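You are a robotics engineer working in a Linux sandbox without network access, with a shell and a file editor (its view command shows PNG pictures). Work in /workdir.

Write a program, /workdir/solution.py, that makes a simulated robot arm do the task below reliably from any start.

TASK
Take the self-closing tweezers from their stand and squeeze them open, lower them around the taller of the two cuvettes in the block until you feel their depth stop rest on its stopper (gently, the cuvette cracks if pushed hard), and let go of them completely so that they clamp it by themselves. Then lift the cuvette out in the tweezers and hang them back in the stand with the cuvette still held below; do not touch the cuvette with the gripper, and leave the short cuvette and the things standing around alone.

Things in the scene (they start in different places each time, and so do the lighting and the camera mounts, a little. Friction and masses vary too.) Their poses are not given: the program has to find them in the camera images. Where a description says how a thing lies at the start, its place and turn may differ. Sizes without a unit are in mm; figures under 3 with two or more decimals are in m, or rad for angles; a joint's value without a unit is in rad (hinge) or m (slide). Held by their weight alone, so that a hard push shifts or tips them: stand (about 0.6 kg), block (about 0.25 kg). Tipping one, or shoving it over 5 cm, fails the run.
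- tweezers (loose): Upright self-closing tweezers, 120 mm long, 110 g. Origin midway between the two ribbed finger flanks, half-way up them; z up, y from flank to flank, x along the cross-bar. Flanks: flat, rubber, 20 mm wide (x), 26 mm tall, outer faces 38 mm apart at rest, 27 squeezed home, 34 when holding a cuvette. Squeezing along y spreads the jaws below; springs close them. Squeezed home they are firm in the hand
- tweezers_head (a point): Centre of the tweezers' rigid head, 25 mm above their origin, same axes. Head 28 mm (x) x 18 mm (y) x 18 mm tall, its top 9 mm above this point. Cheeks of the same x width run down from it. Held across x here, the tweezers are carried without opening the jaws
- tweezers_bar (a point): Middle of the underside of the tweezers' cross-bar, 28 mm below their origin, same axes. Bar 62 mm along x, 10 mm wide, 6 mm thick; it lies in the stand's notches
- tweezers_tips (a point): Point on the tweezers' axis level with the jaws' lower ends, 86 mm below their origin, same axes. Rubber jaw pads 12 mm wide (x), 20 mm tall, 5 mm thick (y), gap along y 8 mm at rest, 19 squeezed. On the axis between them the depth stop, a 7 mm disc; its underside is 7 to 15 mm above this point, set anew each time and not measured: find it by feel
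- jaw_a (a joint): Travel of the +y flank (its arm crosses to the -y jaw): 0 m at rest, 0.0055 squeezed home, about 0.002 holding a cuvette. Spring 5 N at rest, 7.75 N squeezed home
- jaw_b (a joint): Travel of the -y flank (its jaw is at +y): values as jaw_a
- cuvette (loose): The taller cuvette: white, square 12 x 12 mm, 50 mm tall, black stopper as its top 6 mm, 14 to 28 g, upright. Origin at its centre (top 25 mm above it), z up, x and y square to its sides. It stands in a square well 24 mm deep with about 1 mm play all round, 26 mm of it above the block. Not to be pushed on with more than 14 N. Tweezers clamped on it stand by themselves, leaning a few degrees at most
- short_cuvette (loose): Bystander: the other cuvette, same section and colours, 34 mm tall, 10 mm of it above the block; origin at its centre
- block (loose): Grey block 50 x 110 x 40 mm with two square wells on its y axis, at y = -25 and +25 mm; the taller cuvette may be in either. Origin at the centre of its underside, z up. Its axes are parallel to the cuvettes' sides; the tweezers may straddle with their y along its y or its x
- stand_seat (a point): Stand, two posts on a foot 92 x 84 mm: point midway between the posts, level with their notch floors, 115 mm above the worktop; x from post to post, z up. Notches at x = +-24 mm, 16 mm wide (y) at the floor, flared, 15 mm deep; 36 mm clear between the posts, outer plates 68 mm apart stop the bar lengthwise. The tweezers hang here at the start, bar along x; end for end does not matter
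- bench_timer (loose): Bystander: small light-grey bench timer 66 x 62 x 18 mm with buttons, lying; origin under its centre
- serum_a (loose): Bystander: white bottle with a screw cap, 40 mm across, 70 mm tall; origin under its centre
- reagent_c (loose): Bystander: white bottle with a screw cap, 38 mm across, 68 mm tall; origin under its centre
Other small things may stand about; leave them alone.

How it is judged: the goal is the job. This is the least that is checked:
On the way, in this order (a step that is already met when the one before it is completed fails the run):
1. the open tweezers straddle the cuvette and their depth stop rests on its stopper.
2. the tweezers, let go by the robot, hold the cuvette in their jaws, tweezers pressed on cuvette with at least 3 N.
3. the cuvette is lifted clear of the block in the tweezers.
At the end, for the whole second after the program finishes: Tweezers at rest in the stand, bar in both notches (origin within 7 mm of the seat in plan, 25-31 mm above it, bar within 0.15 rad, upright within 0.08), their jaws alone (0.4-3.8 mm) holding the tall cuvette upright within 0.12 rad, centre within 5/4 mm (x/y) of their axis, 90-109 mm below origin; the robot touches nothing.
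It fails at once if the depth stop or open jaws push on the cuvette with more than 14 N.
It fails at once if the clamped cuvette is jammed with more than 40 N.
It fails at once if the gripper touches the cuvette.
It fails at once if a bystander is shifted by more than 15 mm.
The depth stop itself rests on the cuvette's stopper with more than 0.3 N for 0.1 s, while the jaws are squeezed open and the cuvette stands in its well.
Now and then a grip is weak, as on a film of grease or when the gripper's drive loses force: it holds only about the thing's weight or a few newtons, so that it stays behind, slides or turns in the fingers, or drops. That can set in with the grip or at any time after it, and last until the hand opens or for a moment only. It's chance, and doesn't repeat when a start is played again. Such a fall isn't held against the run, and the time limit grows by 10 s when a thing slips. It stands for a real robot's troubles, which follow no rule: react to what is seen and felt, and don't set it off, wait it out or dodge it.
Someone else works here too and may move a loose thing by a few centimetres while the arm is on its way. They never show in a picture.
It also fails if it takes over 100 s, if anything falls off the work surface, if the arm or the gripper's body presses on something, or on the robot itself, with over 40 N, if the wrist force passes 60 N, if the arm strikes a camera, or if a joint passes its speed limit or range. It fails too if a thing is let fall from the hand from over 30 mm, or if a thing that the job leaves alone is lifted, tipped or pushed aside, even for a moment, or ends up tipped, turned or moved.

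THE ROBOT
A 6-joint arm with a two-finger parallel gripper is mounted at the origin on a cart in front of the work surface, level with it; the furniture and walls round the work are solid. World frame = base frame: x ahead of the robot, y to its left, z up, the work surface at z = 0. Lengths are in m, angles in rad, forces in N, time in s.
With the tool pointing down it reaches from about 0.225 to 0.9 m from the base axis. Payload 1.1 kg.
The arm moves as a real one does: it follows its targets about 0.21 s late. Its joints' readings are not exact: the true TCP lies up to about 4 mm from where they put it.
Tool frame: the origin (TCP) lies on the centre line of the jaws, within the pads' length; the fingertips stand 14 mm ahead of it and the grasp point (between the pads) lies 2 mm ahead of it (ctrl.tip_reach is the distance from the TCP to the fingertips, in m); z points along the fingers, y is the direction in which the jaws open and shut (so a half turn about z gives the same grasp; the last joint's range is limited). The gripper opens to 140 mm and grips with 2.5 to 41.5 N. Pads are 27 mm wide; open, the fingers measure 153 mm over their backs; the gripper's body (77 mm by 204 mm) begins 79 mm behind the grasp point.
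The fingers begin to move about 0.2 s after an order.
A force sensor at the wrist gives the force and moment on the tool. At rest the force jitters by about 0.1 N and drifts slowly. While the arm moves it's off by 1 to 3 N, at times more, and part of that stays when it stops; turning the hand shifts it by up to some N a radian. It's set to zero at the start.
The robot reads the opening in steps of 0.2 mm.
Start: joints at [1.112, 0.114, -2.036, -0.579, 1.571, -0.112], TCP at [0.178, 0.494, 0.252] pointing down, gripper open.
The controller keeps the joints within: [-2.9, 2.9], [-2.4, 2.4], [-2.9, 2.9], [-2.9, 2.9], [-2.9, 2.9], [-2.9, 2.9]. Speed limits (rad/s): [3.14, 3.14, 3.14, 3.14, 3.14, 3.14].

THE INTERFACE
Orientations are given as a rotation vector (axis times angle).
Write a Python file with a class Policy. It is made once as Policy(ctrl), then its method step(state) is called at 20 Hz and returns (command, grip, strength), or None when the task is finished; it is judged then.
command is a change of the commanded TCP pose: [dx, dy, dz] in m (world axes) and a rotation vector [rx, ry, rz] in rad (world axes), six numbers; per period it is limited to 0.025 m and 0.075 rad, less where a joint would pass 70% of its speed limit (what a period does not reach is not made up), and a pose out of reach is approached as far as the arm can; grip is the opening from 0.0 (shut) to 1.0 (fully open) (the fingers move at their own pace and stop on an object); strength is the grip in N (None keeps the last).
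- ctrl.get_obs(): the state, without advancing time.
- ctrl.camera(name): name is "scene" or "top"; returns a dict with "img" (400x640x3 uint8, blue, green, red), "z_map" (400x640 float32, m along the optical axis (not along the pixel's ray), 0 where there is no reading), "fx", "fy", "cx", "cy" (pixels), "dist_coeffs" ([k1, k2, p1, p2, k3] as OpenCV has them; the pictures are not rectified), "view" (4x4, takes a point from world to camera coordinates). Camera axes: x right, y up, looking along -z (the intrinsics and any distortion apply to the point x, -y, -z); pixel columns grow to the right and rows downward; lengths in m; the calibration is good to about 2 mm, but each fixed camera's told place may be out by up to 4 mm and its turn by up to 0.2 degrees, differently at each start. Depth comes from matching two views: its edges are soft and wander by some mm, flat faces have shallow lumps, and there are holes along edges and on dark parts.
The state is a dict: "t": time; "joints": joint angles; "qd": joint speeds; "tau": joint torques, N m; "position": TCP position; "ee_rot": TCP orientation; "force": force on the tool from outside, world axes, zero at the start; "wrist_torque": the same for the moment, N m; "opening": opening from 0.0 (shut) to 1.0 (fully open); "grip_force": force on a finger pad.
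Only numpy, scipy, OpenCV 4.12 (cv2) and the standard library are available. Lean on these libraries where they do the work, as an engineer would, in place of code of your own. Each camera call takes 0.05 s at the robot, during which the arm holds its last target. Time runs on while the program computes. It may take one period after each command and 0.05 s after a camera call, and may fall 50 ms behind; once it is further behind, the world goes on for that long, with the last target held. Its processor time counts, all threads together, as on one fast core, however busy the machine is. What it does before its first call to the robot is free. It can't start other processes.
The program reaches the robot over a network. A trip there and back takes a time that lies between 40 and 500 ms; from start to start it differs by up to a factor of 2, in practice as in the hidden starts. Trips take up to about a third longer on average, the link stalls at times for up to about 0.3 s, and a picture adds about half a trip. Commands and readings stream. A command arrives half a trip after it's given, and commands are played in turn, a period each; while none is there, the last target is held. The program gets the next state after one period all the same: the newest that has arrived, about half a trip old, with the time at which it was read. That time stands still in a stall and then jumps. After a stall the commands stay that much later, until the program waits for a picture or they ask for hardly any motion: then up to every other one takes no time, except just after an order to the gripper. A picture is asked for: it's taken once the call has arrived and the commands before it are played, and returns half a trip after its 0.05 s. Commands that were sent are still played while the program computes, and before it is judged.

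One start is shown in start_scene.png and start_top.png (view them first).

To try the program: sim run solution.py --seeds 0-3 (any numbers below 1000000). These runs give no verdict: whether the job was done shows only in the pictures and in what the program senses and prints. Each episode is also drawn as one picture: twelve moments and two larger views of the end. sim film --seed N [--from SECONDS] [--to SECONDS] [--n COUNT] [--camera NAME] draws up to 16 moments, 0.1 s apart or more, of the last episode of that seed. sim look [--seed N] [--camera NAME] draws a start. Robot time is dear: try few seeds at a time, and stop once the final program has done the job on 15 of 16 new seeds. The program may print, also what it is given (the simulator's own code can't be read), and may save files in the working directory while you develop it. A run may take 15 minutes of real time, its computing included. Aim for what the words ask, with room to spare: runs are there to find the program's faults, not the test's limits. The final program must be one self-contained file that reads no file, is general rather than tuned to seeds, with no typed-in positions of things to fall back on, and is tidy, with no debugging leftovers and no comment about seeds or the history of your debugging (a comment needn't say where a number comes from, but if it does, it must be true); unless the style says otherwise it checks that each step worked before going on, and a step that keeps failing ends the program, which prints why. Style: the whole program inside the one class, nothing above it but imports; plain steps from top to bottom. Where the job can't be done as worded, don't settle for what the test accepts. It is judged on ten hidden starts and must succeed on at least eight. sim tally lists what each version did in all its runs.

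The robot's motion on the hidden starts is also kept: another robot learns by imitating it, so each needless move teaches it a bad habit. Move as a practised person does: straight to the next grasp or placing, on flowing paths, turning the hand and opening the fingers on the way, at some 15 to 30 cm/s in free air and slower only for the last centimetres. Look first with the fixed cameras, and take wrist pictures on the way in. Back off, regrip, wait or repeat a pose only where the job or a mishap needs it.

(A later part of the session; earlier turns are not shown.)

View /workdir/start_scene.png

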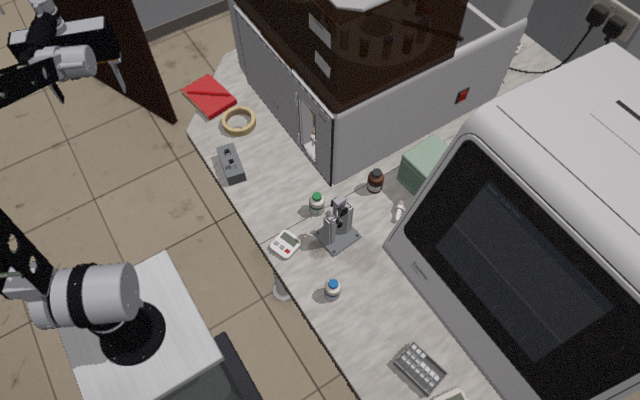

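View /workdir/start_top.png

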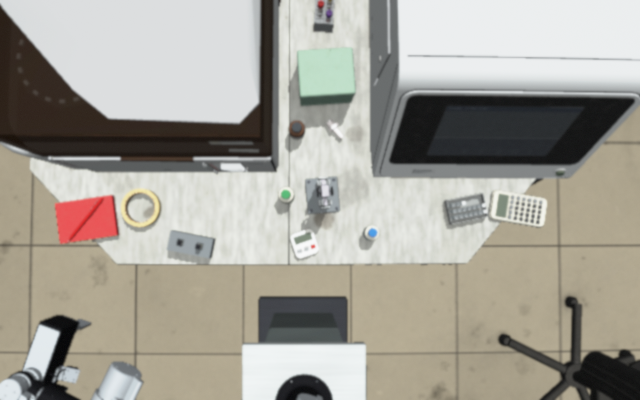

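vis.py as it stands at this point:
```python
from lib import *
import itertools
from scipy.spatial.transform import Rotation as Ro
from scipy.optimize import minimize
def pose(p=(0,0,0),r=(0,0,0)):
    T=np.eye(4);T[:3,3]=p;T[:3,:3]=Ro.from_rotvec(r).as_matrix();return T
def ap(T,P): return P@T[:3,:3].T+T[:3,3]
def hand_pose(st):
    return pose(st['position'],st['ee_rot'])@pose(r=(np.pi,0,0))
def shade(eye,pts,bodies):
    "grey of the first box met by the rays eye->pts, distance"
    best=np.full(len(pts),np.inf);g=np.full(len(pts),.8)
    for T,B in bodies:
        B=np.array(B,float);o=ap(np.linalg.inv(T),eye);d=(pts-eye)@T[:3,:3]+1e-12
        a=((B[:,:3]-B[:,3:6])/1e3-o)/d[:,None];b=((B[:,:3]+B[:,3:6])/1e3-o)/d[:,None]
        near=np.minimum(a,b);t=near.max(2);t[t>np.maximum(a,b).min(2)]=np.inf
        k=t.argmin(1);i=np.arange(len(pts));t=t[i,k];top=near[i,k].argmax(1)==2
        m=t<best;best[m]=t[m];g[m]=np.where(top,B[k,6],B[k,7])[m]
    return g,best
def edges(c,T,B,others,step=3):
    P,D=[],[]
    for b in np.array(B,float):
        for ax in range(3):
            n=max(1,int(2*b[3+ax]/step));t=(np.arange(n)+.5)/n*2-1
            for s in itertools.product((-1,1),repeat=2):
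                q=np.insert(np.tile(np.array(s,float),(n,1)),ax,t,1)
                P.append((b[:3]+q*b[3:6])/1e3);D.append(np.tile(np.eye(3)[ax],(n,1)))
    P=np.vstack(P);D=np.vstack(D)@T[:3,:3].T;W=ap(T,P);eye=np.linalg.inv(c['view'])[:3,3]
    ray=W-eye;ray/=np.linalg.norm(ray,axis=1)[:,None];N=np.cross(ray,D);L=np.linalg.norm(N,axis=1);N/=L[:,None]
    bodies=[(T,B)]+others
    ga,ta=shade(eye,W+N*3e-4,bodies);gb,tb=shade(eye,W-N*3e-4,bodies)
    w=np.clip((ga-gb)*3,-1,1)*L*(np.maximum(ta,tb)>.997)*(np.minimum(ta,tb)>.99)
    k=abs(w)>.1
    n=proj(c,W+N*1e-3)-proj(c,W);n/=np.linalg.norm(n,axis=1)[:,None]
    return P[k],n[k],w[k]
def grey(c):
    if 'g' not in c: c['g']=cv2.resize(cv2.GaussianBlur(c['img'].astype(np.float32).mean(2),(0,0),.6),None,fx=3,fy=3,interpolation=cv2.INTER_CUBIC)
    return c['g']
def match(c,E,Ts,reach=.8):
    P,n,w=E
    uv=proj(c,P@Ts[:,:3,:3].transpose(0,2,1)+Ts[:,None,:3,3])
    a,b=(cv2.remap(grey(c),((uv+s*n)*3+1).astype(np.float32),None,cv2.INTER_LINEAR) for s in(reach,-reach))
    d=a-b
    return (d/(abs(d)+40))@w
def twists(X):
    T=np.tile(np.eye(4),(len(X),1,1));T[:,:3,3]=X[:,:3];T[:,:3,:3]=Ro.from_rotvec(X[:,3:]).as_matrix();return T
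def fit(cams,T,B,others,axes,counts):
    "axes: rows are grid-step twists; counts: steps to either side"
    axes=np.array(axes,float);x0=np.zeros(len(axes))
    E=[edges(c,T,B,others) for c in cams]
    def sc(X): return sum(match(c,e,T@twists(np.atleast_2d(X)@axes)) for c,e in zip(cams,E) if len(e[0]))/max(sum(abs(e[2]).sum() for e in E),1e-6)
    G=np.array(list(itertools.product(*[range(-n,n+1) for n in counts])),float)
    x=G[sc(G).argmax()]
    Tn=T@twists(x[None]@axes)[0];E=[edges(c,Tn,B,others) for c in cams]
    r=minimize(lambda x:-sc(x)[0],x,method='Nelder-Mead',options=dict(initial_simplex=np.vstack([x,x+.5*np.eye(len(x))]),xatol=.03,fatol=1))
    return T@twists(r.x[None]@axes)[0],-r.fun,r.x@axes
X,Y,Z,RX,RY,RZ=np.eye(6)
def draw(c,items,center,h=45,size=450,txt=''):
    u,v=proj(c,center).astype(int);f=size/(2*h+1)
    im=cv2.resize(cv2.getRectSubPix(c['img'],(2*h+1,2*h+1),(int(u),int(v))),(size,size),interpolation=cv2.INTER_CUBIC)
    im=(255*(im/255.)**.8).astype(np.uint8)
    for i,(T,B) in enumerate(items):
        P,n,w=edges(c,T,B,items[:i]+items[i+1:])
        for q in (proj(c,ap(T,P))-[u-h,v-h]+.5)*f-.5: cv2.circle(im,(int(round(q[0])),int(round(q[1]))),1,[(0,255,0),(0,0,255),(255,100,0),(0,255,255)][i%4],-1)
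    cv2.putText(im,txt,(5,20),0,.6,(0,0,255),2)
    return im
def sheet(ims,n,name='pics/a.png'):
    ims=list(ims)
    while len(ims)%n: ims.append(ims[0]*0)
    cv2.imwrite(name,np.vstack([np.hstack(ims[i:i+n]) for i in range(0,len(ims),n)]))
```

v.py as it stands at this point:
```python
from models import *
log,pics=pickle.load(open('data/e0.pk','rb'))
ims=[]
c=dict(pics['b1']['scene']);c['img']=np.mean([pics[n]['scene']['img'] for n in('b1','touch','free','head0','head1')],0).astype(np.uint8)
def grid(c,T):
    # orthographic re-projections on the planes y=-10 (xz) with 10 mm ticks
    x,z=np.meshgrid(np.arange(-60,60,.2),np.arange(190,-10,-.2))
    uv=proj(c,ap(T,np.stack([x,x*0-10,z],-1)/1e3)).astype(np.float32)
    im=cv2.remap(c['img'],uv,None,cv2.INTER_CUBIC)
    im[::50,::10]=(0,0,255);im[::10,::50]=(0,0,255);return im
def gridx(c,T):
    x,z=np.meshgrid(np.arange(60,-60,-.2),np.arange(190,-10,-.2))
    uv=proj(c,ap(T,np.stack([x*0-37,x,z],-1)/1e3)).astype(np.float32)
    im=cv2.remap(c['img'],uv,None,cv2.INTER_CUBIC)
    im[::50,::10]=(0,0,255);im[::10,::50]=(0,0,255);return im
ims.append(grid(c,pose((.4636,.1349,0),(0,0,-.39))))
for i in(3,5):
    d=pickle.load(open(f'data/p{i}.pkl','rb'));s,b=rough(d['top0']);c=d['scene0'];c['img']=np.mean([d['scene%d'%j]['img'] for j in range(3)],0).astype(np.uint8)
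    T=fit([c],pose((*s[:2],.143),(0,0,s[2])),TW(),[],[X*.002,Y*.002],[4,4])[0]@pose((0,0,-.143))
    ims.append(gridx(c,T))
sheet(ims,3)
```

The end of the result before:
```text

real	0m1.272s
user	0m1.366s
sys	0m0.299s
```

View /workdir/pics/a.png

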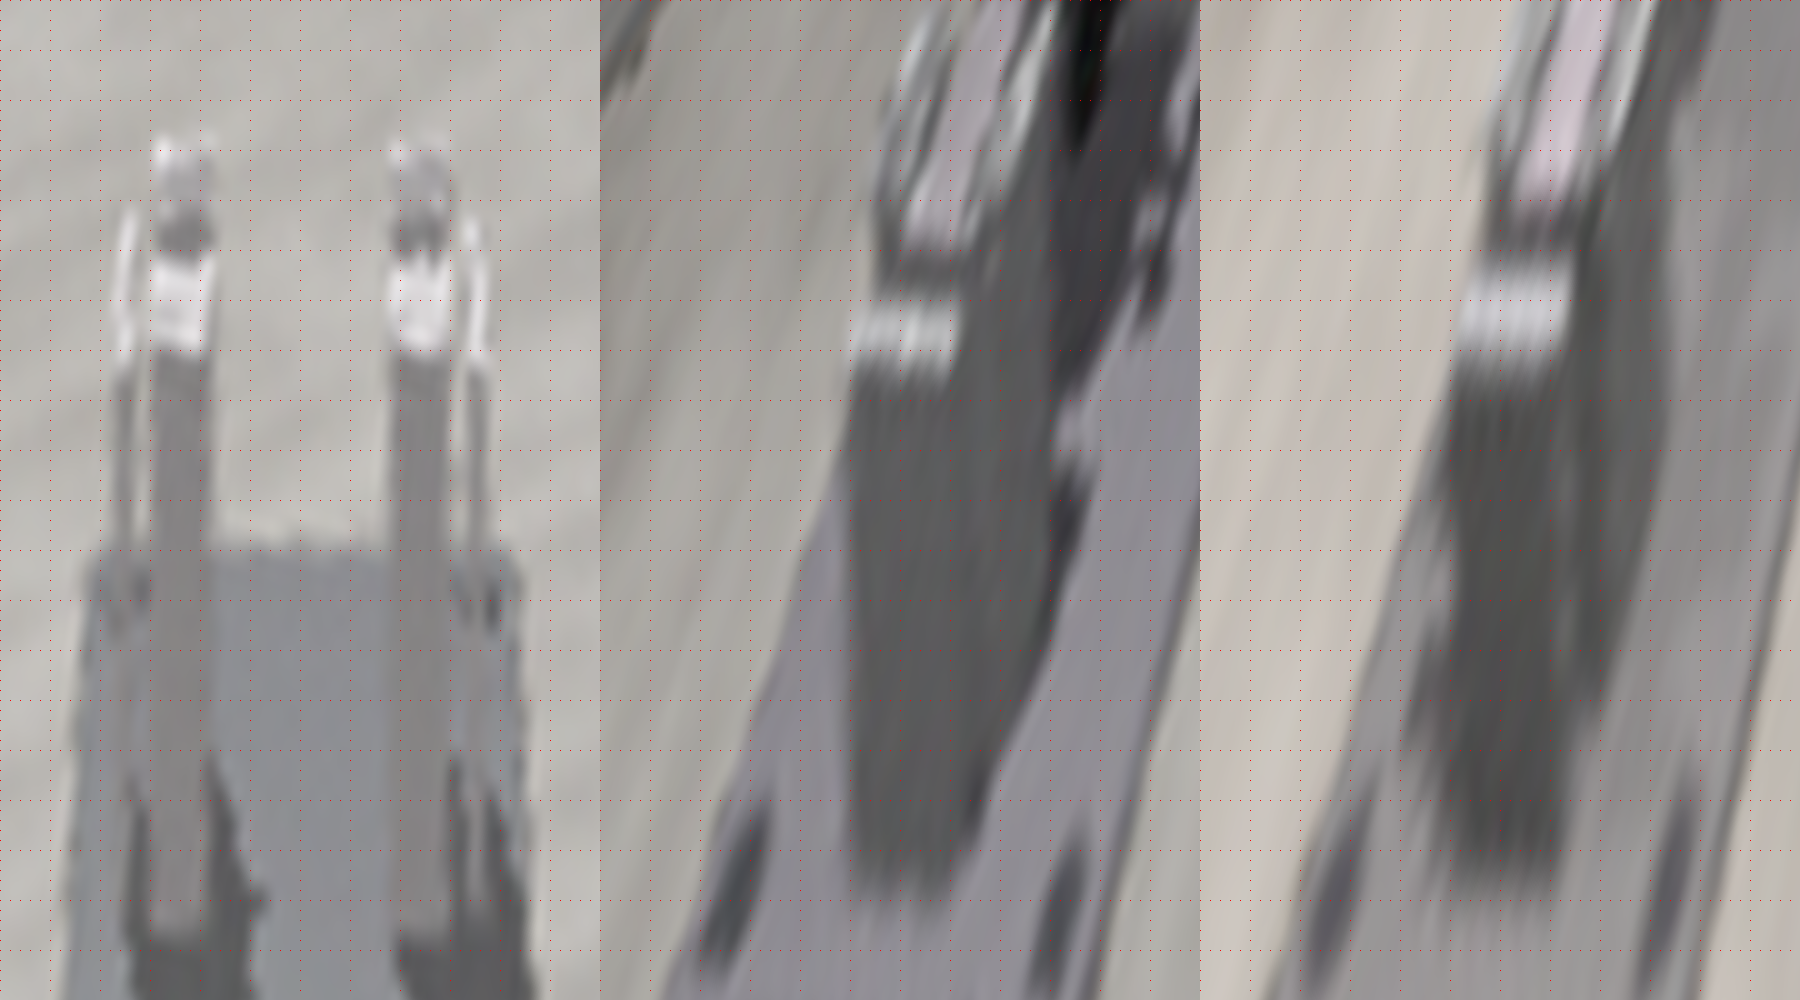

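```bash
cd /workdir; cat > solution.py <<'E'
import itertools

import cv2
import numpy as np
from scipy.optimize import minimize
from scipy.spatial.transform import Rotation


class Policy:
    """Fetch the tall cuvette with the self-closing tweezers and hang both in the stand.

    Things and the hand are located by matching box models to edges in the pictures.
    Poses are 4x4 matrices in the world as the top camera sees it. The hand's frame is
    the tool frame turned over, so that its z points up like that of the things.
    """

    class Failed(Exception):
        """A step could not be done; the message says why."""

    DT = 0.05
    TRIES = 3
    STROKE = 0.140          # the gripper's full opening
    GRIP_FORCE = 30.0
    CLEAR_GAP = 0.060       # opening that passes the flanks on both sides
    FLANK_WIDTH = 0.027     # squeezed home
    HEAD_WIDTH = 0.018
    FLANK_GRASP = 0.001     # TCP above the tweezers' origin, pads covering the flanks
    HEAD_GRASP = 0.031      # the same on the head, fingertips just above the flanks
    HANG_Z = 0.143          # the tweezers' origin when they hang in the stand
    TIPS = 0.086            # the jaws' ends below the tweezers' origin
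    STOPPER_Z = 0.066       # top of the tall cuvette in its well
    WELL_FLOOR_Z = 0.016
    WEIGHT = 1.1            # of the tweezers, N
    STIFFNESS = 3200.0      # of the arm, pressing down, N/m
    FAST, CAREFUL = 0.27, 0.14
    X, Y, Z, ROLL, PITCH, YAW = np.eye(6)

    # Box models: centre and half sizes in mm, then the grey (0 to 1) of top and sides.
    HOUSING = [(0, 0, 140.5, 22.5, 101.6, 41, .15, .15), (0, 0, 181.5, 19.5, 96.5, .05, .95, .95)]
    WRIST = [(0, 0, 225, 24, 24, 43, .8, .5), (-42, 0, 100, 20, 14, 12, .6, .4)]
    BLOCK = [(0, 0, 20, 25, 55, 20, .55, .3)]
    TALL = [(0, 25, 63, 5.5, 5.5, 3, .15, .15), (0, 25, 50, 6, 6, 10, .6, .55)]
    SHORT = [(0, -25, 47, 5.5, 5.5, 3, .15, .15), (0, -25, 42, 6, 6, 2, .6, .55)]
    CLAMPED = [(0, 0, -78, 5.5, 5.5, 3, .15, .15), (0, 0, -103, 6, 6, 22, .6, .55)]
    STAND = ([(0, 0, -138, 46, 42, 5, .55, .3)]     # about the hanging tweezers' origin
             + [(x, 0, -78, 6, 13, 55, .95, .4) for x in (-24, 24)]
             + [(x, 0, -77, 1.5, 11, 56, .95, .4) for x in (-35.5, 35.5)]
             + [(x, y, -132.5, 3, 3, .5, .3, .3) for x in (-37, 37) for y in (-33, 33)])

    @staticmethod
    def tweezers_model(travel):
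        """Head, depth stop, cheeks, bar, flanks and jaws, with the flanks pressed in by travel mm."""
        boxes = [(0, 0, 25, 14, 9, 9, .9, .5), (0, 0, -45, 1.6, 1.6, 30, .2, .2)]
        for s in (-1, 1):
            boxes += [(s * 13, 0, -6, 1, 5.5, 22, .9, .5), (s * 22.5, 0, -25, 8.5, 5, 3, .8, .5),
                      (0, s * (17 - travel), 0, 10, 2, 13, .15, .15),
                      (0, s * (6.5 + travel), -76, 6, 2.5, 10, .15, .15)]
        return boxes

    def hand_model(self):
        boxes = self.HOUSING + self.WRIST
        for s in (-1, 1):
            half = 500 * self.opening()
            boxes += [(0, s * (half + 3.5), 8, 13.5, 3.5, 22, .5, .45),
                      (0, s * (half + 7), 65, 16, 7, 35, .5, .45)]
        return boxes

    def __init__(self, ctrl):
        self.ctrl = ctrl
        self.state = ctrl.get_obs()
        self.history = []                   # (height of the TCP, upward force) of each reading
        self.target = self.reported()       # the commanded pose, as the arm counts it
        self.arm_error = np.zeros(3)        # where the hand is seen, less where the arm puts it
        self.gap = self.CLEAR_GAP           # the commanded opening
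        self.lag = 0.0                      # from a command to its reading
        self.scene_shift = {}               # per site: brings the scene camera onto the top one
        self.seat = self.block = None       # poses of the hanging tweezers and of the block
        self.hold = None                    # pose of the tweezers in the hand
        self.steps = self.job()

    def step(self, state):
        if state["t"] > self.state["t"] or not self.history:
            self.state = state
            self.history.append((state["position"][2], state["force"][2]))
        try:
            command = next(self.steps)
        except StopIteration:
            return None
        except self.Failed as why:
            print("Stopped:", why)
            return None
        return command, self.gap / self.STROKE, self.GRIP_FORCE

    # ---------------------------------------------------------------- the job

    def job(self):
        self.survey()
        for _ in range(self.TRIES):
            yield from self.take_tweezers()
            if not (yield from self.lower_onto_cuvette()):
                yield from self.hang_up(self.FLANK_WIDTH)
                continue
            yield from self.let_go()
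            yield from self.lift_by_head()
            if (yield from self.hang_up(self.HEAD_WIDTH)):
                print("Done: the tweezers hang in the stand and hold the tall cuvette.")
                return
        raise self.Failed("the tweezers keep coming back without the cuvette")

    def survey(self):
        """Find the stand and the block while the arm hides nothing."""
        start = self.ctrl.get_obs()["t"]
        top, scene = self.picture("top"), self.picture("scene")
        self.lag = 0.3 + (self.ctrl.get_obs()["t"] - start) / 2
        heights = self.height_map(top)

        tweezers = self.tweezers_model(0)
        seat = self.detect("stand", heights, top, self.STAND + tweezers, self.HANG_Z)
        self.seat = self.register("stand", top, scene, seat, tweezers, self.STAND)

        block = self.detect("block", heights, top, self.BLOCK, 0.0)
        block = self.taller_end(scene, block)
        self.block = self.register("block", top, scene, block, self.TALL + self.SHORT, self.BLOCK)

    def take_tweezers(self):
        """Squeeze the tweezers by their flanks and carry them to above the cuvette."""
        model = self.tweezers_model(0)
        for _ in range(self.TRIES):
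            self.gap = self.CLEAR_GAP
            for _ in range(self.TRIES):
                yield from self.move((self.raised(self.seat, 0.065), self.FAST))
                scene = yield from self.look("stand")
                if not self.stand_moved(scene, model):
                    break
            tweezers, score = self.fit([scene], self.seat, model, [(self.seat, self.STAND), self.hand_body()],
                                       [(self.X * .001, 4), (self.Y * .001, 4)])
            self.note("tweezers in stand", score, np.linalg.inv(self.seat) @ tweezers)
            if score < 0.15:
                raise self.Failed("the tweezers are not in the stand")
            if self.distance(tweezers, self.seat) < 0.0015:
                tweezers = self.seat

            yield from self.move((self.raised(tweezers, self.FLANK_GRASP), self.CAREFUL))
            if (yield from self.grip(self.FLANK_WIDTH)):
                self.hold = self.pose((0, 0, self.HANG_Z - self.hand()[2, 3]))
                over = self.viewpoint(self.above_cuvette(0.035), "block")
                if (yield from self.carry(over, 0.245, self.FLANK_WIDTH)):
                    return
            print("The tweezers slipped from the fingers; going back for them.")
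            yield from self.withdraw(0.065 + self.HANG_Z)
        raise self.Failed("the tweezers keep slipping from the fingers")

    def lower_onto_cuvette(self):
        """Straddle the tall cuvette and feel for its stopper. False if the grip has to be renewed."""
        model = self.tweezers_model(5.5)
        for _ in range(self.TRIES):
            for _ in range(self.TRIES):
                scene = yield from self.look("block")
                if not self.block_moved(scene, model):
                    break
                yield from self.move((self.viewpoint(self.above_cuvette(0.035), "block"), self.FAST))
            blocked = (self.block, self.BLOCK + self.TALL + self.SHORT)
            if not self.check_hold(scene, model, blocked, self.FLANK_WIDTH):
                return False

            yield from self.move((self.hand_for(self.above_cuvette(0.012)), self.CAREFUL),
                                 (self.hand_for(self.above_cuvette(-0.002)), 0.04))
            touched = yield from self.feel_down(0.017, lead=0.002)
            depth = self.STOPPER_Z - (self.tweezers()[2, 3] - self.TIPS)
            self.note("depth", touched, depth)
            if touched and 0.005 < depth < 0.018 and self.holds(self.FLANK_WIDTH):
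                return True
            print("The depth stop did not come to rest on the stopper; lifting to look again.")
            yield from self.move((self.raised(self.hand(), 0.025), self.CAREFUL),
                                 (self.viewpoint(self.above_cuvette(0.035), "block"), self.CAREFUL))
        raise self.Failed("the depth stop does not find the stopper")

    def let_go(self):
        """Open slowly until the jaws have clamped, so that the tweezers stay standing."""
        self.standing = self.tweezers()
        for self.gap in np.linspace(self.FLANK_WIDTH, 0.040, 12):
            yield np.zeros(6)
        self.gap = self.CLEAR_GAP
        yield from self.wait(0.3)

    def lift_by_head(self):
        """Take the standing tweezers by their head and carry them to above the stand.

        The head is held across its y: across x the gripper's long body would point at
        the instruments behind the stand.
        """
        model = self.tweezers_model(2)
        upright = self.standing
        lever = upright[2, 3] - self.WELL_FLOOR_Z
        for _ in range(self.TRIES):
            yield from self.move((self.raised(upright, self.HEAD_GRASP), self.CAREFUL))
            scene = yield from self.look("block", hand_too=False)
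            seen, score = self.fit(
                [scene], upright, model, [(self.block, self.BLOCK + self.SHORT), self.hand_body()],
                [((self.PITCH + self.X * lever) * .015, 14), ((self.ROLL - self.Y * lever) * .015, 10)])
            lean = self.vector(np.linalg.inv(upright) @ seen)[4]
            self.note("standing", score, np.linalg.inv(upright) @ seen)
            if score < 0.1:
                raise self.Failed("the tweezers are not standing on the cuvette")
            if abs(lean) > 0.03:
                leaning = upright @ self.pose((lever * np.sin(lean), 0, lever * (np.cos(lean) - 1)), (0, lean, 0))
                yield from self.move((leaning @ self.pose((0, 0, self.HEAD_GRASP)), self.CAREFUL))

            if (yield from self.grip(self.HEAD_WIDTH)):
                self.hold = self.pose((0, 0, -self.HEAD_GRASP))
                if abs(lean) > 0.03:
                    yield from self.move((self.hand_for(self.raised(upright, 0.002)), self.CAREFUL))
                over = self.viewpoint(self.raised(self.seat, 0.130), "stand")
                if (yield from self.carry(over, over[2, 3], self.HEAD_WIDTH)):
                    return
            print("The head slipped from the fingers; going back for it.")
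            yield from self.withdraw(upright[2, 3] + 0.065)
            yield from self.move((self.raised(upright, 0.065), self.FAST))
        raise self.Failed("the tweezers' head keeps slipping from the fingers")

    def hang_up(self, width):
        """Set the bar into the notches, let go and rise. True if the cuvette hangs in the jaws."""
        loaded = width == self.HEAD_WIDTH
        model = self.tweezers_model(2) + self.CLAMPED if loaded else self.tweezers_model(5.5)
        if not loaded:
            over = self.viewpoint(self.raised(self.seat, 0.130), "stand")
            yield from self.carry(over, over[2, 3], None)
        for _ in range(self.TRIES):
            scene = yield from self.look("stand")
            if not self.stand_moved(scene, None):
                break
            yield from self.move((self.viewpoint(self.raised(self.seat, 0.130), "stand"), self.FAST))
        self.check_hold(scene, model, (self.seat, self.STAND), width)

        aim = self.seat
        yield from self.move((self.hand_for(self.raised(aim, 0.105)), self.CAREFUL),
                             (self.hand_for(self.raised(aim, 0.025)), self.CAREFUL),
                             (self.hand_for(self.raised(aim, 0.007)), 0.05))
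        for _ in range(self.TRIES):
            torque = self.state["wrist_torque"]
            touched = yield from self.feel_down(0.018, lead=0.003)
            height = self.tweezers()[2, 3] - self.HANG_Z
            self.note("hang", touched, height, self.state["wrist_torque"] - torque)
            if touched and height < 0.005:
                break
        else:
            raise self.Failed("the bar does not go down into the notches")

        for self.gap in np.linspace(self.opening(), self.CLEAR_GAP, 6):
            yield np.zeros(6)
        yield from self.wait(0.15)
        yield from self.move((self.raised(self.hand(), self.HANG_Z + 0.075 - self.hand()[2, 3]), self.CAREFUL))
        scene = yield from self.look("stand", hand_too=False)
        others = [(self.seat, self.STAND), self.hand_body()]
        hung, score = self.fit([scene], self.seat, self.tweezers_model(2 * loaded), others,
                               [(self.X * .0015, 5), (self.Y * .0015, 5)])
        self.note("hung", score, np.linalg.inv(self.seat) @ hung)
        if score < 0.15 or self.distance(hung, self.seat) > 0.007:
            raise self.Failed("the tweezers are not hanging in the notches")
        scene = self.shifted(scene, self.scene_shift["block"] - self.scene_shift["stand"])
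        _, left_behind = self.fit([scene], self.block, self.TALL, [(self.block, self.BLOCK)], [(self.X * .001, 1), (self.Y * .001, 1)])
        self.note("left behind", left_behind)
        return loaded and left_behind < 0.25

    # ---------------------------------------------------------------- shared steps

    def look(self, site, hand_too=True):
        """Take pictures at rest, measure where the hand really is, and return the scene picture."""
        yield from self.wait(0.3)
        scene = self.shifted(self.picture("scene"), self.scene_shift[site])
        top = self.picture("top") if hand_too else None
        self.state = self.ctrl.get_obs()
        self.target = self.reported()
        if hand_too:
            first = not self.arm_error.any()
            hand = self.hand()
            hand, _ = self.fit([top], hand, self.HOUSING, [(hand, self.WRIST)],
                               [(self.X * .002, 7), (self.Y * .002, 7)], spacing=8)
            hand, score = self.fit([top, scene], hand, self.HOUSING, [(hand, self.WRIST)],
                                   [(self.X * .0015, 1), (self.Y * .0015, 1), (self.Z * .0015, 6)], spacing=5)
            if score < 0.25:
                raise self.Failed("the cameras do not show the hand where the arm puts it")
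            error = hand[:3, 3] - self.target[:3, 3]
            self.note("hand", score, error)
            # The height is measured once: the tweezers' height is then counted from their seat.
            self.arm_error = np.r_[error[:2], error[2] if first else self.arm_error[2]]
        return scene

    def stand_moved(self, scene, tweezers):
        others = [self.hand_body()] if tweezers else [self.hand_body(), (self.tweezers(), self.tweezers_model(2))]
        seat = self.track("stand", scene, self.seat, self.STAND + (tweezers or []), others)
        if self.distance(seat, self.seat) < 0.003:
            return False
        print("The stand has been moved.")
        if tweezers:
            seat, _ = self.fit([scene], seat, tweezers, others + [(seat, self.STAND)], [(self.X * .001, 2), (self.Y * .001, 2)])
        self.seat = seat
        return True

    def block_moved(self, scene, tweezers):
        others = [self.hand_body(), (self.tweezers(), tweezers)]
        block = self.track("block", scene, self.block, self.BLOCK + self.TALL + self.SHORT, others)
        if self.distance(block, self.block) < 0.003:
            return False
        print("The block has been moved.")
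        self.block, _ = self.fit([scene], block, self.TALL + self.SHORT, others + [(block, self.BLOCK)],
                                 [(self.X * .001, 2), (self.Y * .001, 2)])
        return True

    def check_hold(self, scene, model, nearby, width):
        """See how the tweezers sit in the fingers. False if they are no longer fit for use."""
        expected = self.tweezers()
        others = [self.hand_body(), nearby]
        near, near_score = self.fit([scene], expected, model, others, [(self.X * .001, 3), (self.Y * .001, 3)])
        turn = self.PITCH + self.X * self.hold[2, 3]
        far, far_score = self.fit([scene], expected, model, others,
                                  [(self.X * .002, 4), (self.Z * .003, 6), (turn * .03, 10)])
        self.note("hold near", near_score, np.linalg.inv(expected) @ near)
        self.note("hold far", far_score, np.linalg.inv(expected) @ far)
        if far_score > near_score + 0.08:
            print("The tweezers have shifted in the fingers.")
            self.hold = np.linalg.inv(self.hand()) @ far
        else:
            shift = (np.linalg.inv(expected) @ near)[:3, 3]
            self.hold = self.hold @ self.pose(shift * (0.5, 0.5, 0))
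        return self.holds(width)

    def grip(self, width):
        self.gap = 0.0
        for _ in range(int((self.lag + 1.0) / self.DT)):
            yield np.zeros(6)
            if self.holds(width) and self.state["grip_force"] > 0.7 * self.GRIP_FORCE:
                return True
        return False

    def carry(self, goal, height, width):
        """Straight up, then across to the goal. False as soon as the fingers lose their hold."""
        up = self.hand_target()
        up[2, 3] = max(height, up[2, 3])
        across = goal.copy()
        across[2, 3] = (up[2, 3] + goal[2, 3]) / 2
        return (yield from self.move((up, self.CAREFUL), (across, self.FAST), (goal, self.CAREFUL), width=width))

    def withdraw(self, height):
        self.gap = self.CLEAR_GAP
        yield from self.wait(0.4)
        hand = self.hand_target()
        if hand[2, 3] < height:
            yield from self.move((self.raised(hand, height - hand[2, 3]), self.CAREFUL))

    def feel_down(self, reach, lead):
        """Creep down until something bears the tweezers' weight. False if nothing does.

        The target never leads the last reading by more than lead, which bounds the force
        however late the readings are.
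        """
        floor = self.target[2, 3] - reach
        while self.history[-1][0] > self.target[2, 3] + lead:
            yield np.zeros(6)
        first = len(self.history) - 1
        for _ in range(int(12 / self.DT)):
            heights, forces = np.array(self.history[first:]).T
            free = np.median(forces[:max(3, len(forces) - 3)])
            stalled = len(heights) > 30 and heights[-30] - heights[-1] < 0.0003
            if len(forces) > 3 and forces[-2:].min() > free + 0.9 or stalled:
                if stalled:
                    free = forces[:3].mean()
                yield self.command(self.raised(self.target, heights[-1] - self.target[2, 3] - self.WEIGHT / self.STIFFNESS))
                yield from self.wait(self.lag + 0.1)
                load = np.mean([force for _, force in self.history[-3:]]) - free
                self.note("load", load, max(f for _, f in self.history[first:]) - free)
                if load > 0.4:
                    return True
            if heights[-1] < floor + 0.0005:
                break
            drop = min(2 * lead * self.DT, self.target[2, 3] - max(self.history[-1][0] - lead, floor))
            yield self.command(self.raised(self.target, -max(drop, 0)))
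        return False

    # ---------------------------------------------------------------- motion

    def move(self, *legs, width=None):
        """Run through (pose, speed) legs with rounded corners. False if a hold of this width is lost."""
        points, times = [self.vector(self.target)], [0.0]
        for goal, speed in legs:
            points.append(self.vector(goal) - np.r_[self.arm_error, 0, 0, 0])
            change = points[-1] - points[-2]
            times.append(times[-1] + max(np.linalg.norm(change[:3]) / speed, np.linalg.norm(change[3:]) / 0.9, self.DT))
        window = np.hanning(13)[1:-1]
        clock = self.DT * np.arange(2 - len(window), times[-1] / self.DT + len(window))
        path = [np.convolve(np.interp(clock, times, axis), window / window.sum(), "valid") for axis in np.transpose(points)]
        for point in np.transpose(path):
            if width and not self.holds(width):
                return False
            yield self.command(self.pose(point[:3], point[3:]))
        return True

    def command(self, target):
        turn = Rotation.from_matrix(target[:3, :3] @ self.target[:3, :3].T).as_rotvec()
        shift = target[:3, 3] - self.target[:3, 3]
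        self.target = target
        return np.r_[shift, turn]

    def wait(self, seconds):
        for _ in range(round(seconds / self.DT)):
            yield np.zeros(6)

    def opening(self):
        return self.state["opening"] * self.STROKE

    def holds(self, width):
        return abs(self.opening() - width) < 0.002

    def reported(self):
        return self.pose(self.state["position"], self.state["ee_rot"]) @ self.pose(turn=(np.pi, 0, 0))

    def hand(self):
        return self.pose(self.arm_error) @ self.reported()

    def hand_target(self):
        return self.pose(self.arm_error) @ self.target

    def hand_body(self):
        return self.hand(), self.hand_model()

    def tweezers(self):
        return self.hand() @ self.hold

    def hand_for(self, tweezers):
        return tweezers @ np.linalg.inv(self.hold)

    def above_cuvette(self, height):
        """The tweezers square to the tall cuvette, their tips this far above its top."""
        x, y, _ = self.transform(self.block, np.array([0, 0.025, 0]))
        yaw = self.wrap(self.vector(self.block)[5], np.pi / 2)
        return self.pose((x, y, self.STOPPER_Z + self.TIPS + height), (0, 0, yaw))

    def viewpoint(self, tweezers, site):
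        """The hand's pose for these tweezers, turned just enough to show the scene camera their jaws."""
        for turn in (0, .1, -.1, .2, -.2, .3, -.3, .4, -.4):
            turned = tweezers @ self.pose(turn=(0, 0, turn))
            jaws = self.transform(turned, np.array([[0.008, y, -0.07] for y in (-0.014, 0.014)]))
            _, distance = self.cast(self.scene_eye, jaws, [(self.hand_for(turned), self.HOUSING)])
            if np.isinf(distance).all():
                return self.hand_for(turned)
        return self.hand_for(tweezers)

    # ---------------------------------------------------------------- seeing

    def picture(self, name):
        camera = dict(self.ctrl.camera(name))
        grey = cv2.GaussianBlur(camera["img"].mean(2, dtype=np.float32), (0, 0), 0.6)
        camera["grey"] = cv2.resize(grey, None, fx=3, fy=3, interpolation=cv2.INTER_CUBIC)
        if name == "scene":
            self.scene_eye = np.linalg.inv(camera["view"])[:3, 3]
        return camera

    def shifted(self, camera, shift):
        return dict(camera, view=camera["view"] @ self.pose(-shift))

    CELL = 0.006
    MAP_CORNER = np.array([0.2, -0.6])
    MAP_SIZE = (100, 200)

    def height_map(self, camera):
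        """Mean height of each cell of the space in front of the arm; NaN where there is no reading."""
        rows, columns = np.nonzero(camera["z_map"][::2] > 0)
        depth = camera["z_map"][2 * rows, columns]
        matrix = np.array([[camera["fx"], 0, camera["cx"]], [0, camera["fy"], camera["cy"]], [0, 0, 1]])
        rays = cv2.undistortPoints(np.c_[columns, 2.0 * rows][:, None], matrix, camera["dist_coeffs"])[:, 0]
        points = self.transform(np.linalg.inv(camera["view"]), np.c_[rays[:, 0], -rays[:, 1], -np.ones(len(rays))] * depth[:, None])
        cells = np.rint((points[:, :2] - self.MAP_CORNER) / self.CELL).astype(int)
        inside = ((cells >= 0) & (cells < self.MAP_SIZE)).all(1)
        index = np.ravel_multi_index(cells[inside].T, self.MAP_SIZE)
        count = np.bincount(index, minlength=np.prod(self.MAP_SIZE))
        total = np.bincount(index, points[inside, 2].clip(0, 0.25), len(count))
        return (total / np.where(count, count, np.nan)).reshape(self.MAP_SIZE)

    def detect(self, name, heights, top, model, z):
        """Match the model's relief to the height map, then keep the match whose edges show best."""
        boxes = np.array(model)
        known = np.isfinite(heights).astype(float)
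        heights = np.nan_to_num(heights)
        grid = np.moveaxis(np.mgrid[-13:14, -13:14], 0, -1) * self.CELL * 1000
        yaws = np.arange(-9, 9) * np.pi / 18
        misfit = []
        for yaw in yaws:
            outside = (abs((grid @ self.pose(turn=(0, 0, yaw))[:2, :2])[:, :, None] - boxes[:, :2]) - boxes[:, 3:5]).max(3)
            relief = cv2.GaussianBlur(((outside < 1) * (z + (boxes[:, 2] + boxes[:, 5]) / 1000)).max(2), (0, 0), 0.8)
            area = (outside.min(2) < 15).astype(float)
            energy = cv2.filter2D(known, -1, area * relief ** 2)
            error = cv2.filter2D(heights ** 2, -1, area) - 2 * cv2.filter2D(heights, -1, area * relief) + energy
            misfit.append(np.where(energy > 0.4 * (area * relief ** 2).sum(), error / (energy + 1e-9), np.inf))
        misfit = np.array(misfit)

        matches = []
        for _ in range(3):
            k, i, j = np.unravel_index(misfit.argmin(), misfit.shape)
            if misfit[k, i, j] > 0.5:
                break
            guess = self.pose((*(self.MAP_CORNER + self.CELL * np.array([i, j])), z), (0, 0, yaws[k]))
            matches.append(self.fit([top], guess, model, [], [(self.X * .003, 4), (self.Y * .003, 4), (self.YAW * .07, 5)], spacing=6))
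            self.note("detect " + name, misfit[k, i, j], matches[-1][1], guess, matches[-1][0])
            misfit[:, max(i - 10, 0):i + 11, max(j - 10, 0):j + 11] = np.inf
        found, score = max(matches, key=lambda match: match[1], default=(None, 0))
        if score < 0.12:
            raise self.Failed(f"the {name} is not to be seen")
        return found

    def taller_end(self, scene, block):
        """Turn the block's frame so that the tall cuvette is at +y, judged by the stoppers' parallax."""
        seen, _ = self.fit([scene], block, self.BLOCK, [], [(self.X * .002, 8), (self.Y * .002, 8), (self.YAW * .03, 1)], spacing=6)
        ends = [self.pose(turn=(0, 0, turn)) for turn in (0, np.pi)]
        scores = [self.fit([scene], seen @ end, self.TALL + self.SHORT, [(seen, self.BLOCK)],
                           [(self.X * .001, 3), (self.Y * .001, 3)])[1] for end in ends]
        self.note("ends", *scores)
        if max(scores) < 0.2:
            raise self.Failed("the cuvettes are not to be seen in the block")
        return block @ ends[int(np.argmax(scores))]

    def register(self, site, top, scene, guess, marks, body):
        """Locate a thing in both cameras and note how far they disagree there.

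        The outline gives the yaw; shadows displace it, so the dark marks give the position.
        """
        seen = []
        for camera in (top, scene):
            whole, _ = self.fit([camera], guess, body + marks, [], [(self.X * .002, 7), (self.Y * .002, 7), (self.YAW * .03, 1)], spacing=4)
            seen.append(self.fit([camera], whole, marks, [(whole, body)], [(self.X * .001, 4), (self.Y * .001, 4)])[0])
        self.scene_shift[site] = seen[0][:3, 3] - seen[1][:3, 3]
        twist = self.vector(np.linalg.inv(seen[0]) @ seen[1])[5]
        self.note("register " + site, seen[0], self.scene_shift[site], twist)
        return seen[0] @ self.pose(turn=(0, 0, twist / 2))

    def track(self, name, scene, last, model, others):
        """Find a thing again within some centimetres of where it was."""
        wide, _ = self.fit([scene], last, model, others, [(self.X * .003, 22), (self.Y * .003, 22), (self.YAW * .1, 4)], spacing=9)
        close = [(self.X * .0015, 2), (self.Y * .0015, 2), (self.YAW * .03, 2)]
        there, there_score = self.fit([scene], wide, model, others, close)
        here, here_score = self.fit([scene], last, model, others, close)
        self.note("track " + name, here_score, np.linalg.inv(last) @ here, there_score, np.linalg.inv(last) @ there)
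        if max(here_score, there_score) < 0.12:
            raise self.Failed(f"the {name} is no longer to be seen")
        return there if there_score > here_score + 0.03 else here

    def fit(self, cameras, guess, model, others, axes, spacing=3):
        """The pose near the guess at which the model's edges show best, and how well (0 to 1).

        axes: (step, count) pairs, searched count steps to either side in the model's own frame.
        others: (pose, model) pairs that hide the model or lie behind it.
        """
        steps = np.array([step for step, _ in axes])

        def poses(x):
            moves = np.atleast_2d(x) @ steps
            local = np.tile(np.eye(4), (len(moves), 1, 1))
            local[:, :3, 3], local[:, :3, :3] = moves[:, :3], Rotation.from_rotvec(moves[:, 3:]).as_matrix()
            return guess @ local

        def score(x, edges):
            weight = sum(abs(weights).sum() for _, _, weights in edges)
            return sum(self.contrast(camera, poses(x), *e) for camera, e in zip(cameras, edges)) / max(weight, 1e-6)

        grid = np.array(list(itertools.product(*(range(-count, count + 1) for _, count in axes))), float)
        edges = [self.edges(camera, guess, model, others, spacing) for camera in cameras]
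        best = grid[score(grid, edges).argmax()]
        edges = [self.edges(camera, poses(best)[0], model, others, spacing) for camera in cameras]
        simplex = np.vstack([best, best + 0.5 * np.eye(len(best))])
        result = minimize(lambda x: -score(x, edges)[0], best, method="Nelder-Mead",
                          options=dict(initial_simplex=simplex, xatol=0.05, fatol=1, maxfev=100))
        return poses(result.x)[0], -result.fun

    def edges(self, camera, pose, model, others, spacing):
        """Visible edge points of a model, their normals in the picture and their expected contrast."""
        points, directions = [], []
        for box, axis in itertools.product(np.array(model, float), range(3)):
            count = max(1, int(2 * box[3 + axis] / spacing))
            along = (np.arange(count) + 0.5) * 2 / count - 1
            unit = np.roll(list(itertools.product(along, (-1, 1), (-1, 1))), axis, 1)
            points.append((box[:3] + unit * box[3:6]) / 1000)
            directions.append(np.tile(pose[:3, axis], (len(unit), 1)))
        points = np.vstack(points)
        world = self.transform(pose, points)
        eye = np.linalg.inv(camera["view"])[:3, 3]
        across = np.cross(world - eye, np.vstack(directions))
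        length = np.linalg.norm(across, axis=1)
        across *= 0.0003 / length[:, None]
        bodies = [(pose, model)] + others
        (grey_a, far_a), (grey_b, far_b) = (self.cast(eye, world + side * across, bodies) for side in (1, -1))
        visible = (np.maximum(far_a, far_b) > 0.997) & (np.minimum(far_a, far_b) > 0.99)
        weights = np.clip(3 * (grey_a - grey_b), -1, 1) * visible * length / np.linalg.norm(world - eye, axis=1)
        normals = self.project(camera, world + across) - self.project(camera, world)
        normals /= np.linalg.norm(normals, axis=1)[:, None]
        keep = abs(weights) > 0.1
        return points[keep], normals[keep], weights[keep]

    def cast(self, eye, points, bodies):
        """Grey of what the rays from eye to points meet first, and how far along (1 is the point)."""
        grey, distance = np.full(len(points), 0.8), np.full(len(points), np.inf)
        for pose, model in bodies:
            origin = self.transform(np.linalg.inv(pose), eye)[:, None]
            slopes = 1 / (pose[:3, :3].T @ (points - eye).T + 1e-12)
            for box in np.array(model, float):
                middle, half = (box[:3, None] / 1000 - origin) * slopes, abs(box[3:6, None] / 1000 * slopes)
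                enter = (middle - half).max(0)
                hit = (enter < (middle + half).min(0)) & (enter < distance)
                grey[hit] = np.where(enter == middle[2] - half[2], box[6], box[7])[hit]
                distance[hit] = enter[hit]
        return grey, distance

    def contrast(self, camera, poses, points, normals, weights):
        """For each pose, the weighted sum of the grey steps across the edge points."""
        if not len(points):
            return np.zeros(len(poses))
        pixels = self.project(camera, points.astype(np.float32), poses) * 3 + 1
        a, b = (cv2.remap(camera["grey"], pixels + (side * normals).astype(np.float32), None, cv2.INTER_LINEAR)
                for side in (2.4, -2.4))
        return (a - b) / (abs(a - b) + 40) @ weights

    @staticmethod
    def project(camera, points, poses=np.eye(4)):
        view = (camera["view"] @ poses).astype(points.dtype)
        x, y, z = np.moveaxis(view[..., :3, :3] @ points.T + view[..., :3, 3:], -2, 0)
        x, y = x / -z, y / z
        k1, k2, p1, p2, k3 = map(float, camera["dist_coeffs"])
        r = x * x + y * y
        radial = 1 + r * (k1 + r * (k2 + r * k3)) + 2 * (p1 * y + p2 * x)
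        return np.stack([float(camera["fx"]) * (x * radial + p2 * r) + float(camera["cx"]),
                         float(camera["fy"]) * (y * radial + p1 * r) + float(camera["cy"])], -1)

    # ---------------------------------------------------------------- geometry

    @staticmethod
    def pose(position=(0, 0, 0), turn=(0, 0, 0)):
        matrix = np.eye(4)
        matrix[:3, 3], matrix[:3, :3] = position, Rotation.from_rotvec(turn).as_matrix()
        return matrix

    @staticmethod
    def vector(pose):
        return np.r_[pose[:3, 3], Rotation.from_matrix(pose[:3, :3]).as_rotvec()]

    @staticmethod
    def transform(pose, points):
        return points @ pose[:3, :3].T + pose[:3, 3]

    def raised(self, pose, height):
        return self.pose((0, 0, height)) @ pose

    @staticmethod
    def distance(a, b):
        return np.linalg.norm(a[:3, 3] - b[:3, 3])

    @staticmethod
    def wrap(angle, period):
        return (angle + period / 2) % period - period / 2

    def note(self, *values):
        pass
E
cat > dbg_tail.py <<'E'

import pickle, time
_P = Policy
class Policy(_P):
    def __init__(s, ctrl):
        s.pics=[];s.log=[];s.fits=[]
        super().__init__(ctrl)
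    def note(s, name, *v):
        o=[]
        for a in v:
            a=np.asarray(a)
            if a.shape==(4,4): x=s.vector(a);o.append('[%.1f %.1f %.1f | %.3f %.3f %.3f]'%(*(x[:3]*1e3),*x[3:]))
            elif a.shape==(3,): o.append('(%.1f %.1f %.1f)'%tuple(a*1e3))
            else: o.append('%.4g'%float(a))
        print('%.1f'%s.state['t'],name,*o)
    def picture(s,n):
        c=super().picture(n);c['id']=len(s.pics)
        s.pics.append(dict({k:v for k,v in c.items() if k!='grey' and (k!='z_map' or len(s.pics)<2)},name=n,st=s.ctrl.get_obs()));return c
    def fit(s,cams,guess,model,others,axes,**k):
        r=super().fit(cams,guess,model,others,axes,**k)
        import sys
        s.fits.append(dict(by=sys._getframe(1).f_code.co_name,cams=[(c['id'],c['view']) for c in cams],guess=guess,model=model,others=others,axes=axes,res=r));return r
    def step(s,st):
        try: r=super().step(st)
        except Exception:
            import traceback;traceback.print_exc();r=None
        s.log.append(dict(st,cmd=s.target[:3,3].copy(),gap=s.gap))
        if r is None or (len(s.log)%40==0 and s.log):
            key='%d'%abs(s.pics[0]['view'][0,3]*1e6) if s.pics else 'x'
            if r is None:
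                print('key',key)
                pickle.dump((s.log,s.pics[:50],s.fits),open('/workdir/data/r%s.pkl'%key,'wb'))
        return r
E
cat > mk.sh <<'E'
cat solution.py dbg_tail.py > dbg.py
E
cat > off.py <<'E'
import pickle,sys,time,numpy as np
from dbg import Policy
class C:
    def __init__(s,d): s.d=d
    def get_obs(s): return s.d['st']
    def camera(s,n): return s.d[n+'0']
for i in range(6):
    d=pickle.load(open(f'data/p{i}.pkl','rb'));p=Policy(C(d));t=time.process_time();p.survey();print('time',time.process_time()-t)
E
sh mk.sh; OMP_NUM_THREADS=1 OPENBLAS_NUM_THREADS=1 python3 off.py
```

```text
0.0 detect stand 0.1171 0.235 [500.0 -186.0 143.0 | 0.000 0.000 0.000] [502.7 -175.0 143.0 | 0.000 0.000 0.337]
0.0 detect stand 0.4652 0.04778 [458.0 168.0 143.0 | 0.000 0.000 1.396] [445.2 166.5 143.0 | 0.000 0.000 1.765]
0.0 register stand [502.7 -175.3 143.0 | 0.000 0.000 0.341] (-3.9 5.3 0.0) 0.018
0.0 detect block 0.06533 0.2328 [452.0 156.0 0.0 | 0.000 0.000 -0.175] [446.6 160.5 0.0 | 0.000 0.000 -0.199]
0.0 detect block 0.2409 0.1987 [452.0 546.0 0.0 | 0.000 0.000 0.000] [443.3 539.5 0.0 | 0.000 0.000 0.099]
0.0 detect block 0.2776 0.2568 [494.0 -420.0 0.0 | 0.000 0.000 0.175] [489.7 -416.8 0.0 | 0.000 0.000 0.162]
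0.0 ends 0.04267 0.0665
Traceback (most recent call last):
  File "/workdir/off.py", line 8, in <module>
    d=pickle.load(open(f'data/p{i}.pkl','rb'));p=Policy(C(d));t=time.process_time();p.survey();print('time',time.process_time()-t)
                                                                                    ~~~~~~~~^^
  File "/workdir/dbg.py", line 122, in survey
    block = self.taller_end(scene, block)
  File "/workdir/dbg.py", line 518, in taller_end
    raise self.Failed("the cuvettes are not to be seen in the block")
dbg.Policy.Failed: the cuvettes are not to be seen in the block
```

```bash
cd /workdir; python3 - <<'E'
s=open('solution.py').read()
s=s.replace('''top, self.STAND + tweezers, self.HANG_Z)''','''top, tweezers, self.STAND, self.HANG_Z)''')
s=s.replace('''top, self.BLOCK, 0.0)''','''top, self.TALL + self.SHORT, self.BLOCK, 0.0)''')
s=s.replace('''heights, top, model, z):
        """Match the model's relief to the height map, then keep the match whose edges show best."""
        boxes = np.array(model)''','''heights, top, marks, body, z):
        """Match a thing's relief to the height map, then keep the match whose dark marks show best."""
        boxes = np.array(marks + body)''')
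s=s.replace('''            matches.append(self.fit([top], guess, model, [], [(self.X * .003, 4), (self.Y * .003, 4), (self.YAW * .07, 5)], spacing=6))
            self.note("detect " + name, misfit[k, i, j], matches[-1][1], guess, matches[-1][0])
''','''            whole, outline = self.fit([top], guess, marks + body, [], [(self.X * .003, 5), (self.Y * .003, 5), (self.YAW * .08, 6)], spacing=6)
            _, shown = self.fit([top], whole, marks, [(whole, body)], [(self.X * .002, 2), (self.Y * .002, 2)])
            matches.append((whole, outline + shown - misfit[k, i, j]))
            self.note("detect " + name, misfit[k, i, j], outline, shown, guess, whole)
''')
s=s.replace('if misfit[k, i, j] > 0.5:','if misfit[k, i, j] > 0.4:').replace('''        if score < 0.12:
            raise self.Failed(f"the {name} is not to''','''        if score < 0.15:
            raise self.Failed(f"the {name} is not to''')
open('solution.py','w').write(s)
E
sh mk.sh; OMP_NUM_THREADS=1 OPENBLAS_NUM_THREADS=1 python3 off.py
```

```text
0.0 detect stand 0.1171 0.238 0.2658 [500.0 -186.0 143.0 | 0.000 0.000 0.000] [502.7 -175.0 143.0 | 0.000 0.000 0.334]
0.0 register stand [502.8 -175.3 143.0 | 0.000 0.000 0.341] (-4.0 5.3 0.0) 0.01816
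0.0 detect block 0.06883 0.2586 0.4175 [452.0 156.0 0.0 | 0.000 0.000 -0.175] [448.5 159.7 0.0 | 0.000 0.000 -0.197]
0.0 detect block 0.2652 0.1653 0.07049 [452.0 546.0 0.0 | 0.000 0.000 0.000] [444.4 540.6 0.0 | 0.000 0.000 0.061]
0.0 detect block 0.2848 0.2112 0.1511 [494.0 -420.0 0.0 | 0.000 0.000 0.175] [488.6 -416.5 0.0 | 0.000 0.000 0.143]
0.0 ends 0.4999 0.219
0.0 register block [451.7 157.6 0.0 | 0.000 0.000 -0.194] (-5.2 3.9 0.0) -0.003855
time 0.38087702799999995
0.0 detect stand 0.08286 0.262 0.3214 [476.0 168.0 143.0 | 0.000 0.000 -0.349] [473.9 158.5 143.0 | 0.000 0.000 -0.331]
0.0 detect stand 0.3204 0.05075 0.1197 [794.0 -30.0 143.0 | 0.000 0.000 -1.571] [783.2 -31.3 143.0 | 0.000 0.000 -1.477]
0.0 detect stand 0.3811 0.04962 0.08918 [794.0 -96.0 143.0 | 0.000 0.000 -1.571] [777.0 -88.3 143.0 | 0.000 0.000 -1.158]
0.0 register stand [473.7 158.8 143.0 | 0.000 0.000 -0.331] (4.6 -2.7 0.0) 0.01433
0.0 detect block 0.1168 0.2338 0.4255 [548.0 -132.0 0.0 | 0.000 0.000 -0.175] [552.6 -134.3 0.0 | 0.000 0.000 -0.113]
0.0 detect block 0.2415 0.1295 0.1144 [458.0 540.0 0.0 | 0.000 0.000 0.000] [457.1 531.9 0.0 | 0.000 0.000 0.081]
0.0 detect block 0.2644 0.2118 0.271 [500.0 -420.0 0.0 | 0.000 0.000 -0.175] [515.2 -423.9 0.0 | 0.000 0.000 0.221]
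0.0 ends 0.4758 0.2383
0.0 register block [551.4 -134.4 0.0 | 0.000 0.000 -0.115] (4.7 -4.9 0.0) -0.01077
time 0.462558704
0.0 detect stand 0.04778 0.2882 0.3446 [470.0 138.0 143.0 | 0.000 0.000 -0.349] [467.5 132.2 143.0 | 0.000 0.000 -0.398]
0.0 detect stand 0.2895 0.05426 0.1101 [794.0 -24.0 143.0 | 0.000 0.000 -1.571] [782.8 -30.7 143.0 | 0.000 0.000 -1.565]
0.0 detect stand 0.3484 0.04928 0.09461 [794.0 -90.0 143.0 | 0.000 0.000 -1.571] [778.0 -93.1 143.0 | 0.000 0.000 -1.149]
0.0 register stand [467.1 132.3 143.0 | 0.000 0.000 -0.400] (3.7 -2.3 0.0) 0.008455
0.0 detect block 0.04966 0.4004 0.3318 [446.0 -252.0 0.0 | 0.000 0.000 0.000] [444.6 -246.5 0.0 | 0.000 0.000 0.062]
0.0 detect block 0.2464 0.04899 0.1089 [458.0 594.0 0.0 | 0.000 0.000 0.000] [452.8 591.2 0.0 | 0.000 0.000 -0.495]
0.0 detect block 0.3117 0.1946 0.1911 [500.0 -426.0 0.0 | 0.000 0.000 0.175] [496.2 -425.6 0.0 | 0.000 0.000 0.197]
0.0 ends 0.2 0.4086
0.0 register block [444.4 -246.2 0.0 | -0.000 -0.000 -3.074] (4.7 -1.1 0.0) -0.005964
time 0.47601614300000006
0.0 detect stand 0.07035 0.2433 0.2916 [512.0 -180.0 143.0 | 0.000 0.000 0.000] [504.9 -172.6 143.0 | 0.000 0.000 0.069]
0.0 register stand [505.3 -172.2 143.0 | 0.000 0.000 0.067] (-0.5 -2.5 0.0) 0.002757
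0.0 detect block 0.05005 0.2664 0.4331 [482.0 228.0 0.0 | 0.000 0.000 -0.349] [483.2 223.0 0.0 | 0.000 0.000 -0.323]
0.0 detect block 0.2396 0.2481 0.2244 [500.0 -426.0 0.0 | 0.000 0.000 0.175] [492.9 -428.7 0.0 | 0.000 0.000 0.163]
0.0 detect block 0.2619 0.2268 0.07961 [476.0 528.0 0.0 | 0.000 0.000 -0.873] [477.1 505.0 0.0 | 0.000 0.000 -1.418]
0.0 ends 0.2668 0.5045
0.0 register block [482.4 222.3 0.0 | 0.000 0.000 2.839] (-1.2 -3.2 0.0) 0.0002529
time 0.349714109
0.0 detect stand 0.1599 0.286 0.3121 [518.0 204.0 143.0 | 0.000 0.000 0.000] [515.4 196.0 143.0 | 0.000 0.000 -0.338]
0.0 detect stand 0.3842 0.05074 0.1349 [794.0 -84.0 143.0 | 0.000 0.000 -1.571] [776.0 -80.6 143.0 | 0.000 0.000 -1.457]
0.0 register stand [515.5 195.8 143.0 | 0.000 0.000 -0.337] (0.7 0.5 0.0) 0.0132
0.0 detect block 0.06443 0.2666 0.4348 [488.0 -108.0 0.0 | 0.000 0.000 0.000] [483.7 -104.8 0.0 | 0.000 0.000 -0.026]
0.0 ends 0.43 0.248
0.0 register block [485.5 -105.0 0.0 | 0.000 0.000 -0.014] (-1.8 1.7 0.0) 0.0002537
time 0.3758233940000002
0.0 detect stand 0.1613 0.2409 0.3409 [500.0 -258.0 143.0 | 0.000 0.000 0.000] [495.6 -254.7 143.0 | 0.000 0.000 -0.174]
0.0 detect stand 0.3795 0.05585 0.07715 [452.0 144.0 143.0 | 0.000 0.000 1.047] [458.5 132.6 143.0 | 0.000 0.000 0.823]
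0.0 register stand [495.8 -254.6 143.0 | 0.000 0.000 -0.171] (-2.9 1.3 0.0) 0.002575
0.0 detect block 0.07696 0.2835 0.4366 [452.0 156.0 0.0 | 0.000 0.000 -0.524] [453.0 160.7 0.0 | 0.000 0.000 -0.545]
0.0 detect block 0.2002 0.2369 0.1747 [494.0 -420.0 0.0 | 0.000 0.000 0.000] [488.9 -422.3 0.0 | 0.000 0.000 0.096]
0.0 detect block 0.2464 0.2705 0.08856 [476.0 534.0 0.0 | 0.000 0.000 -1.571] [476.8 507.9 0.0 | 0.000 0.000 -1.411]
0.0 ends 0.2529 0.5091
0.0 register block [453.1 159.6 0.0 | 0.000 0.000 2.604] (-1.4 -0.5 0.0) -0.002306
time 0.4070835759999998
```

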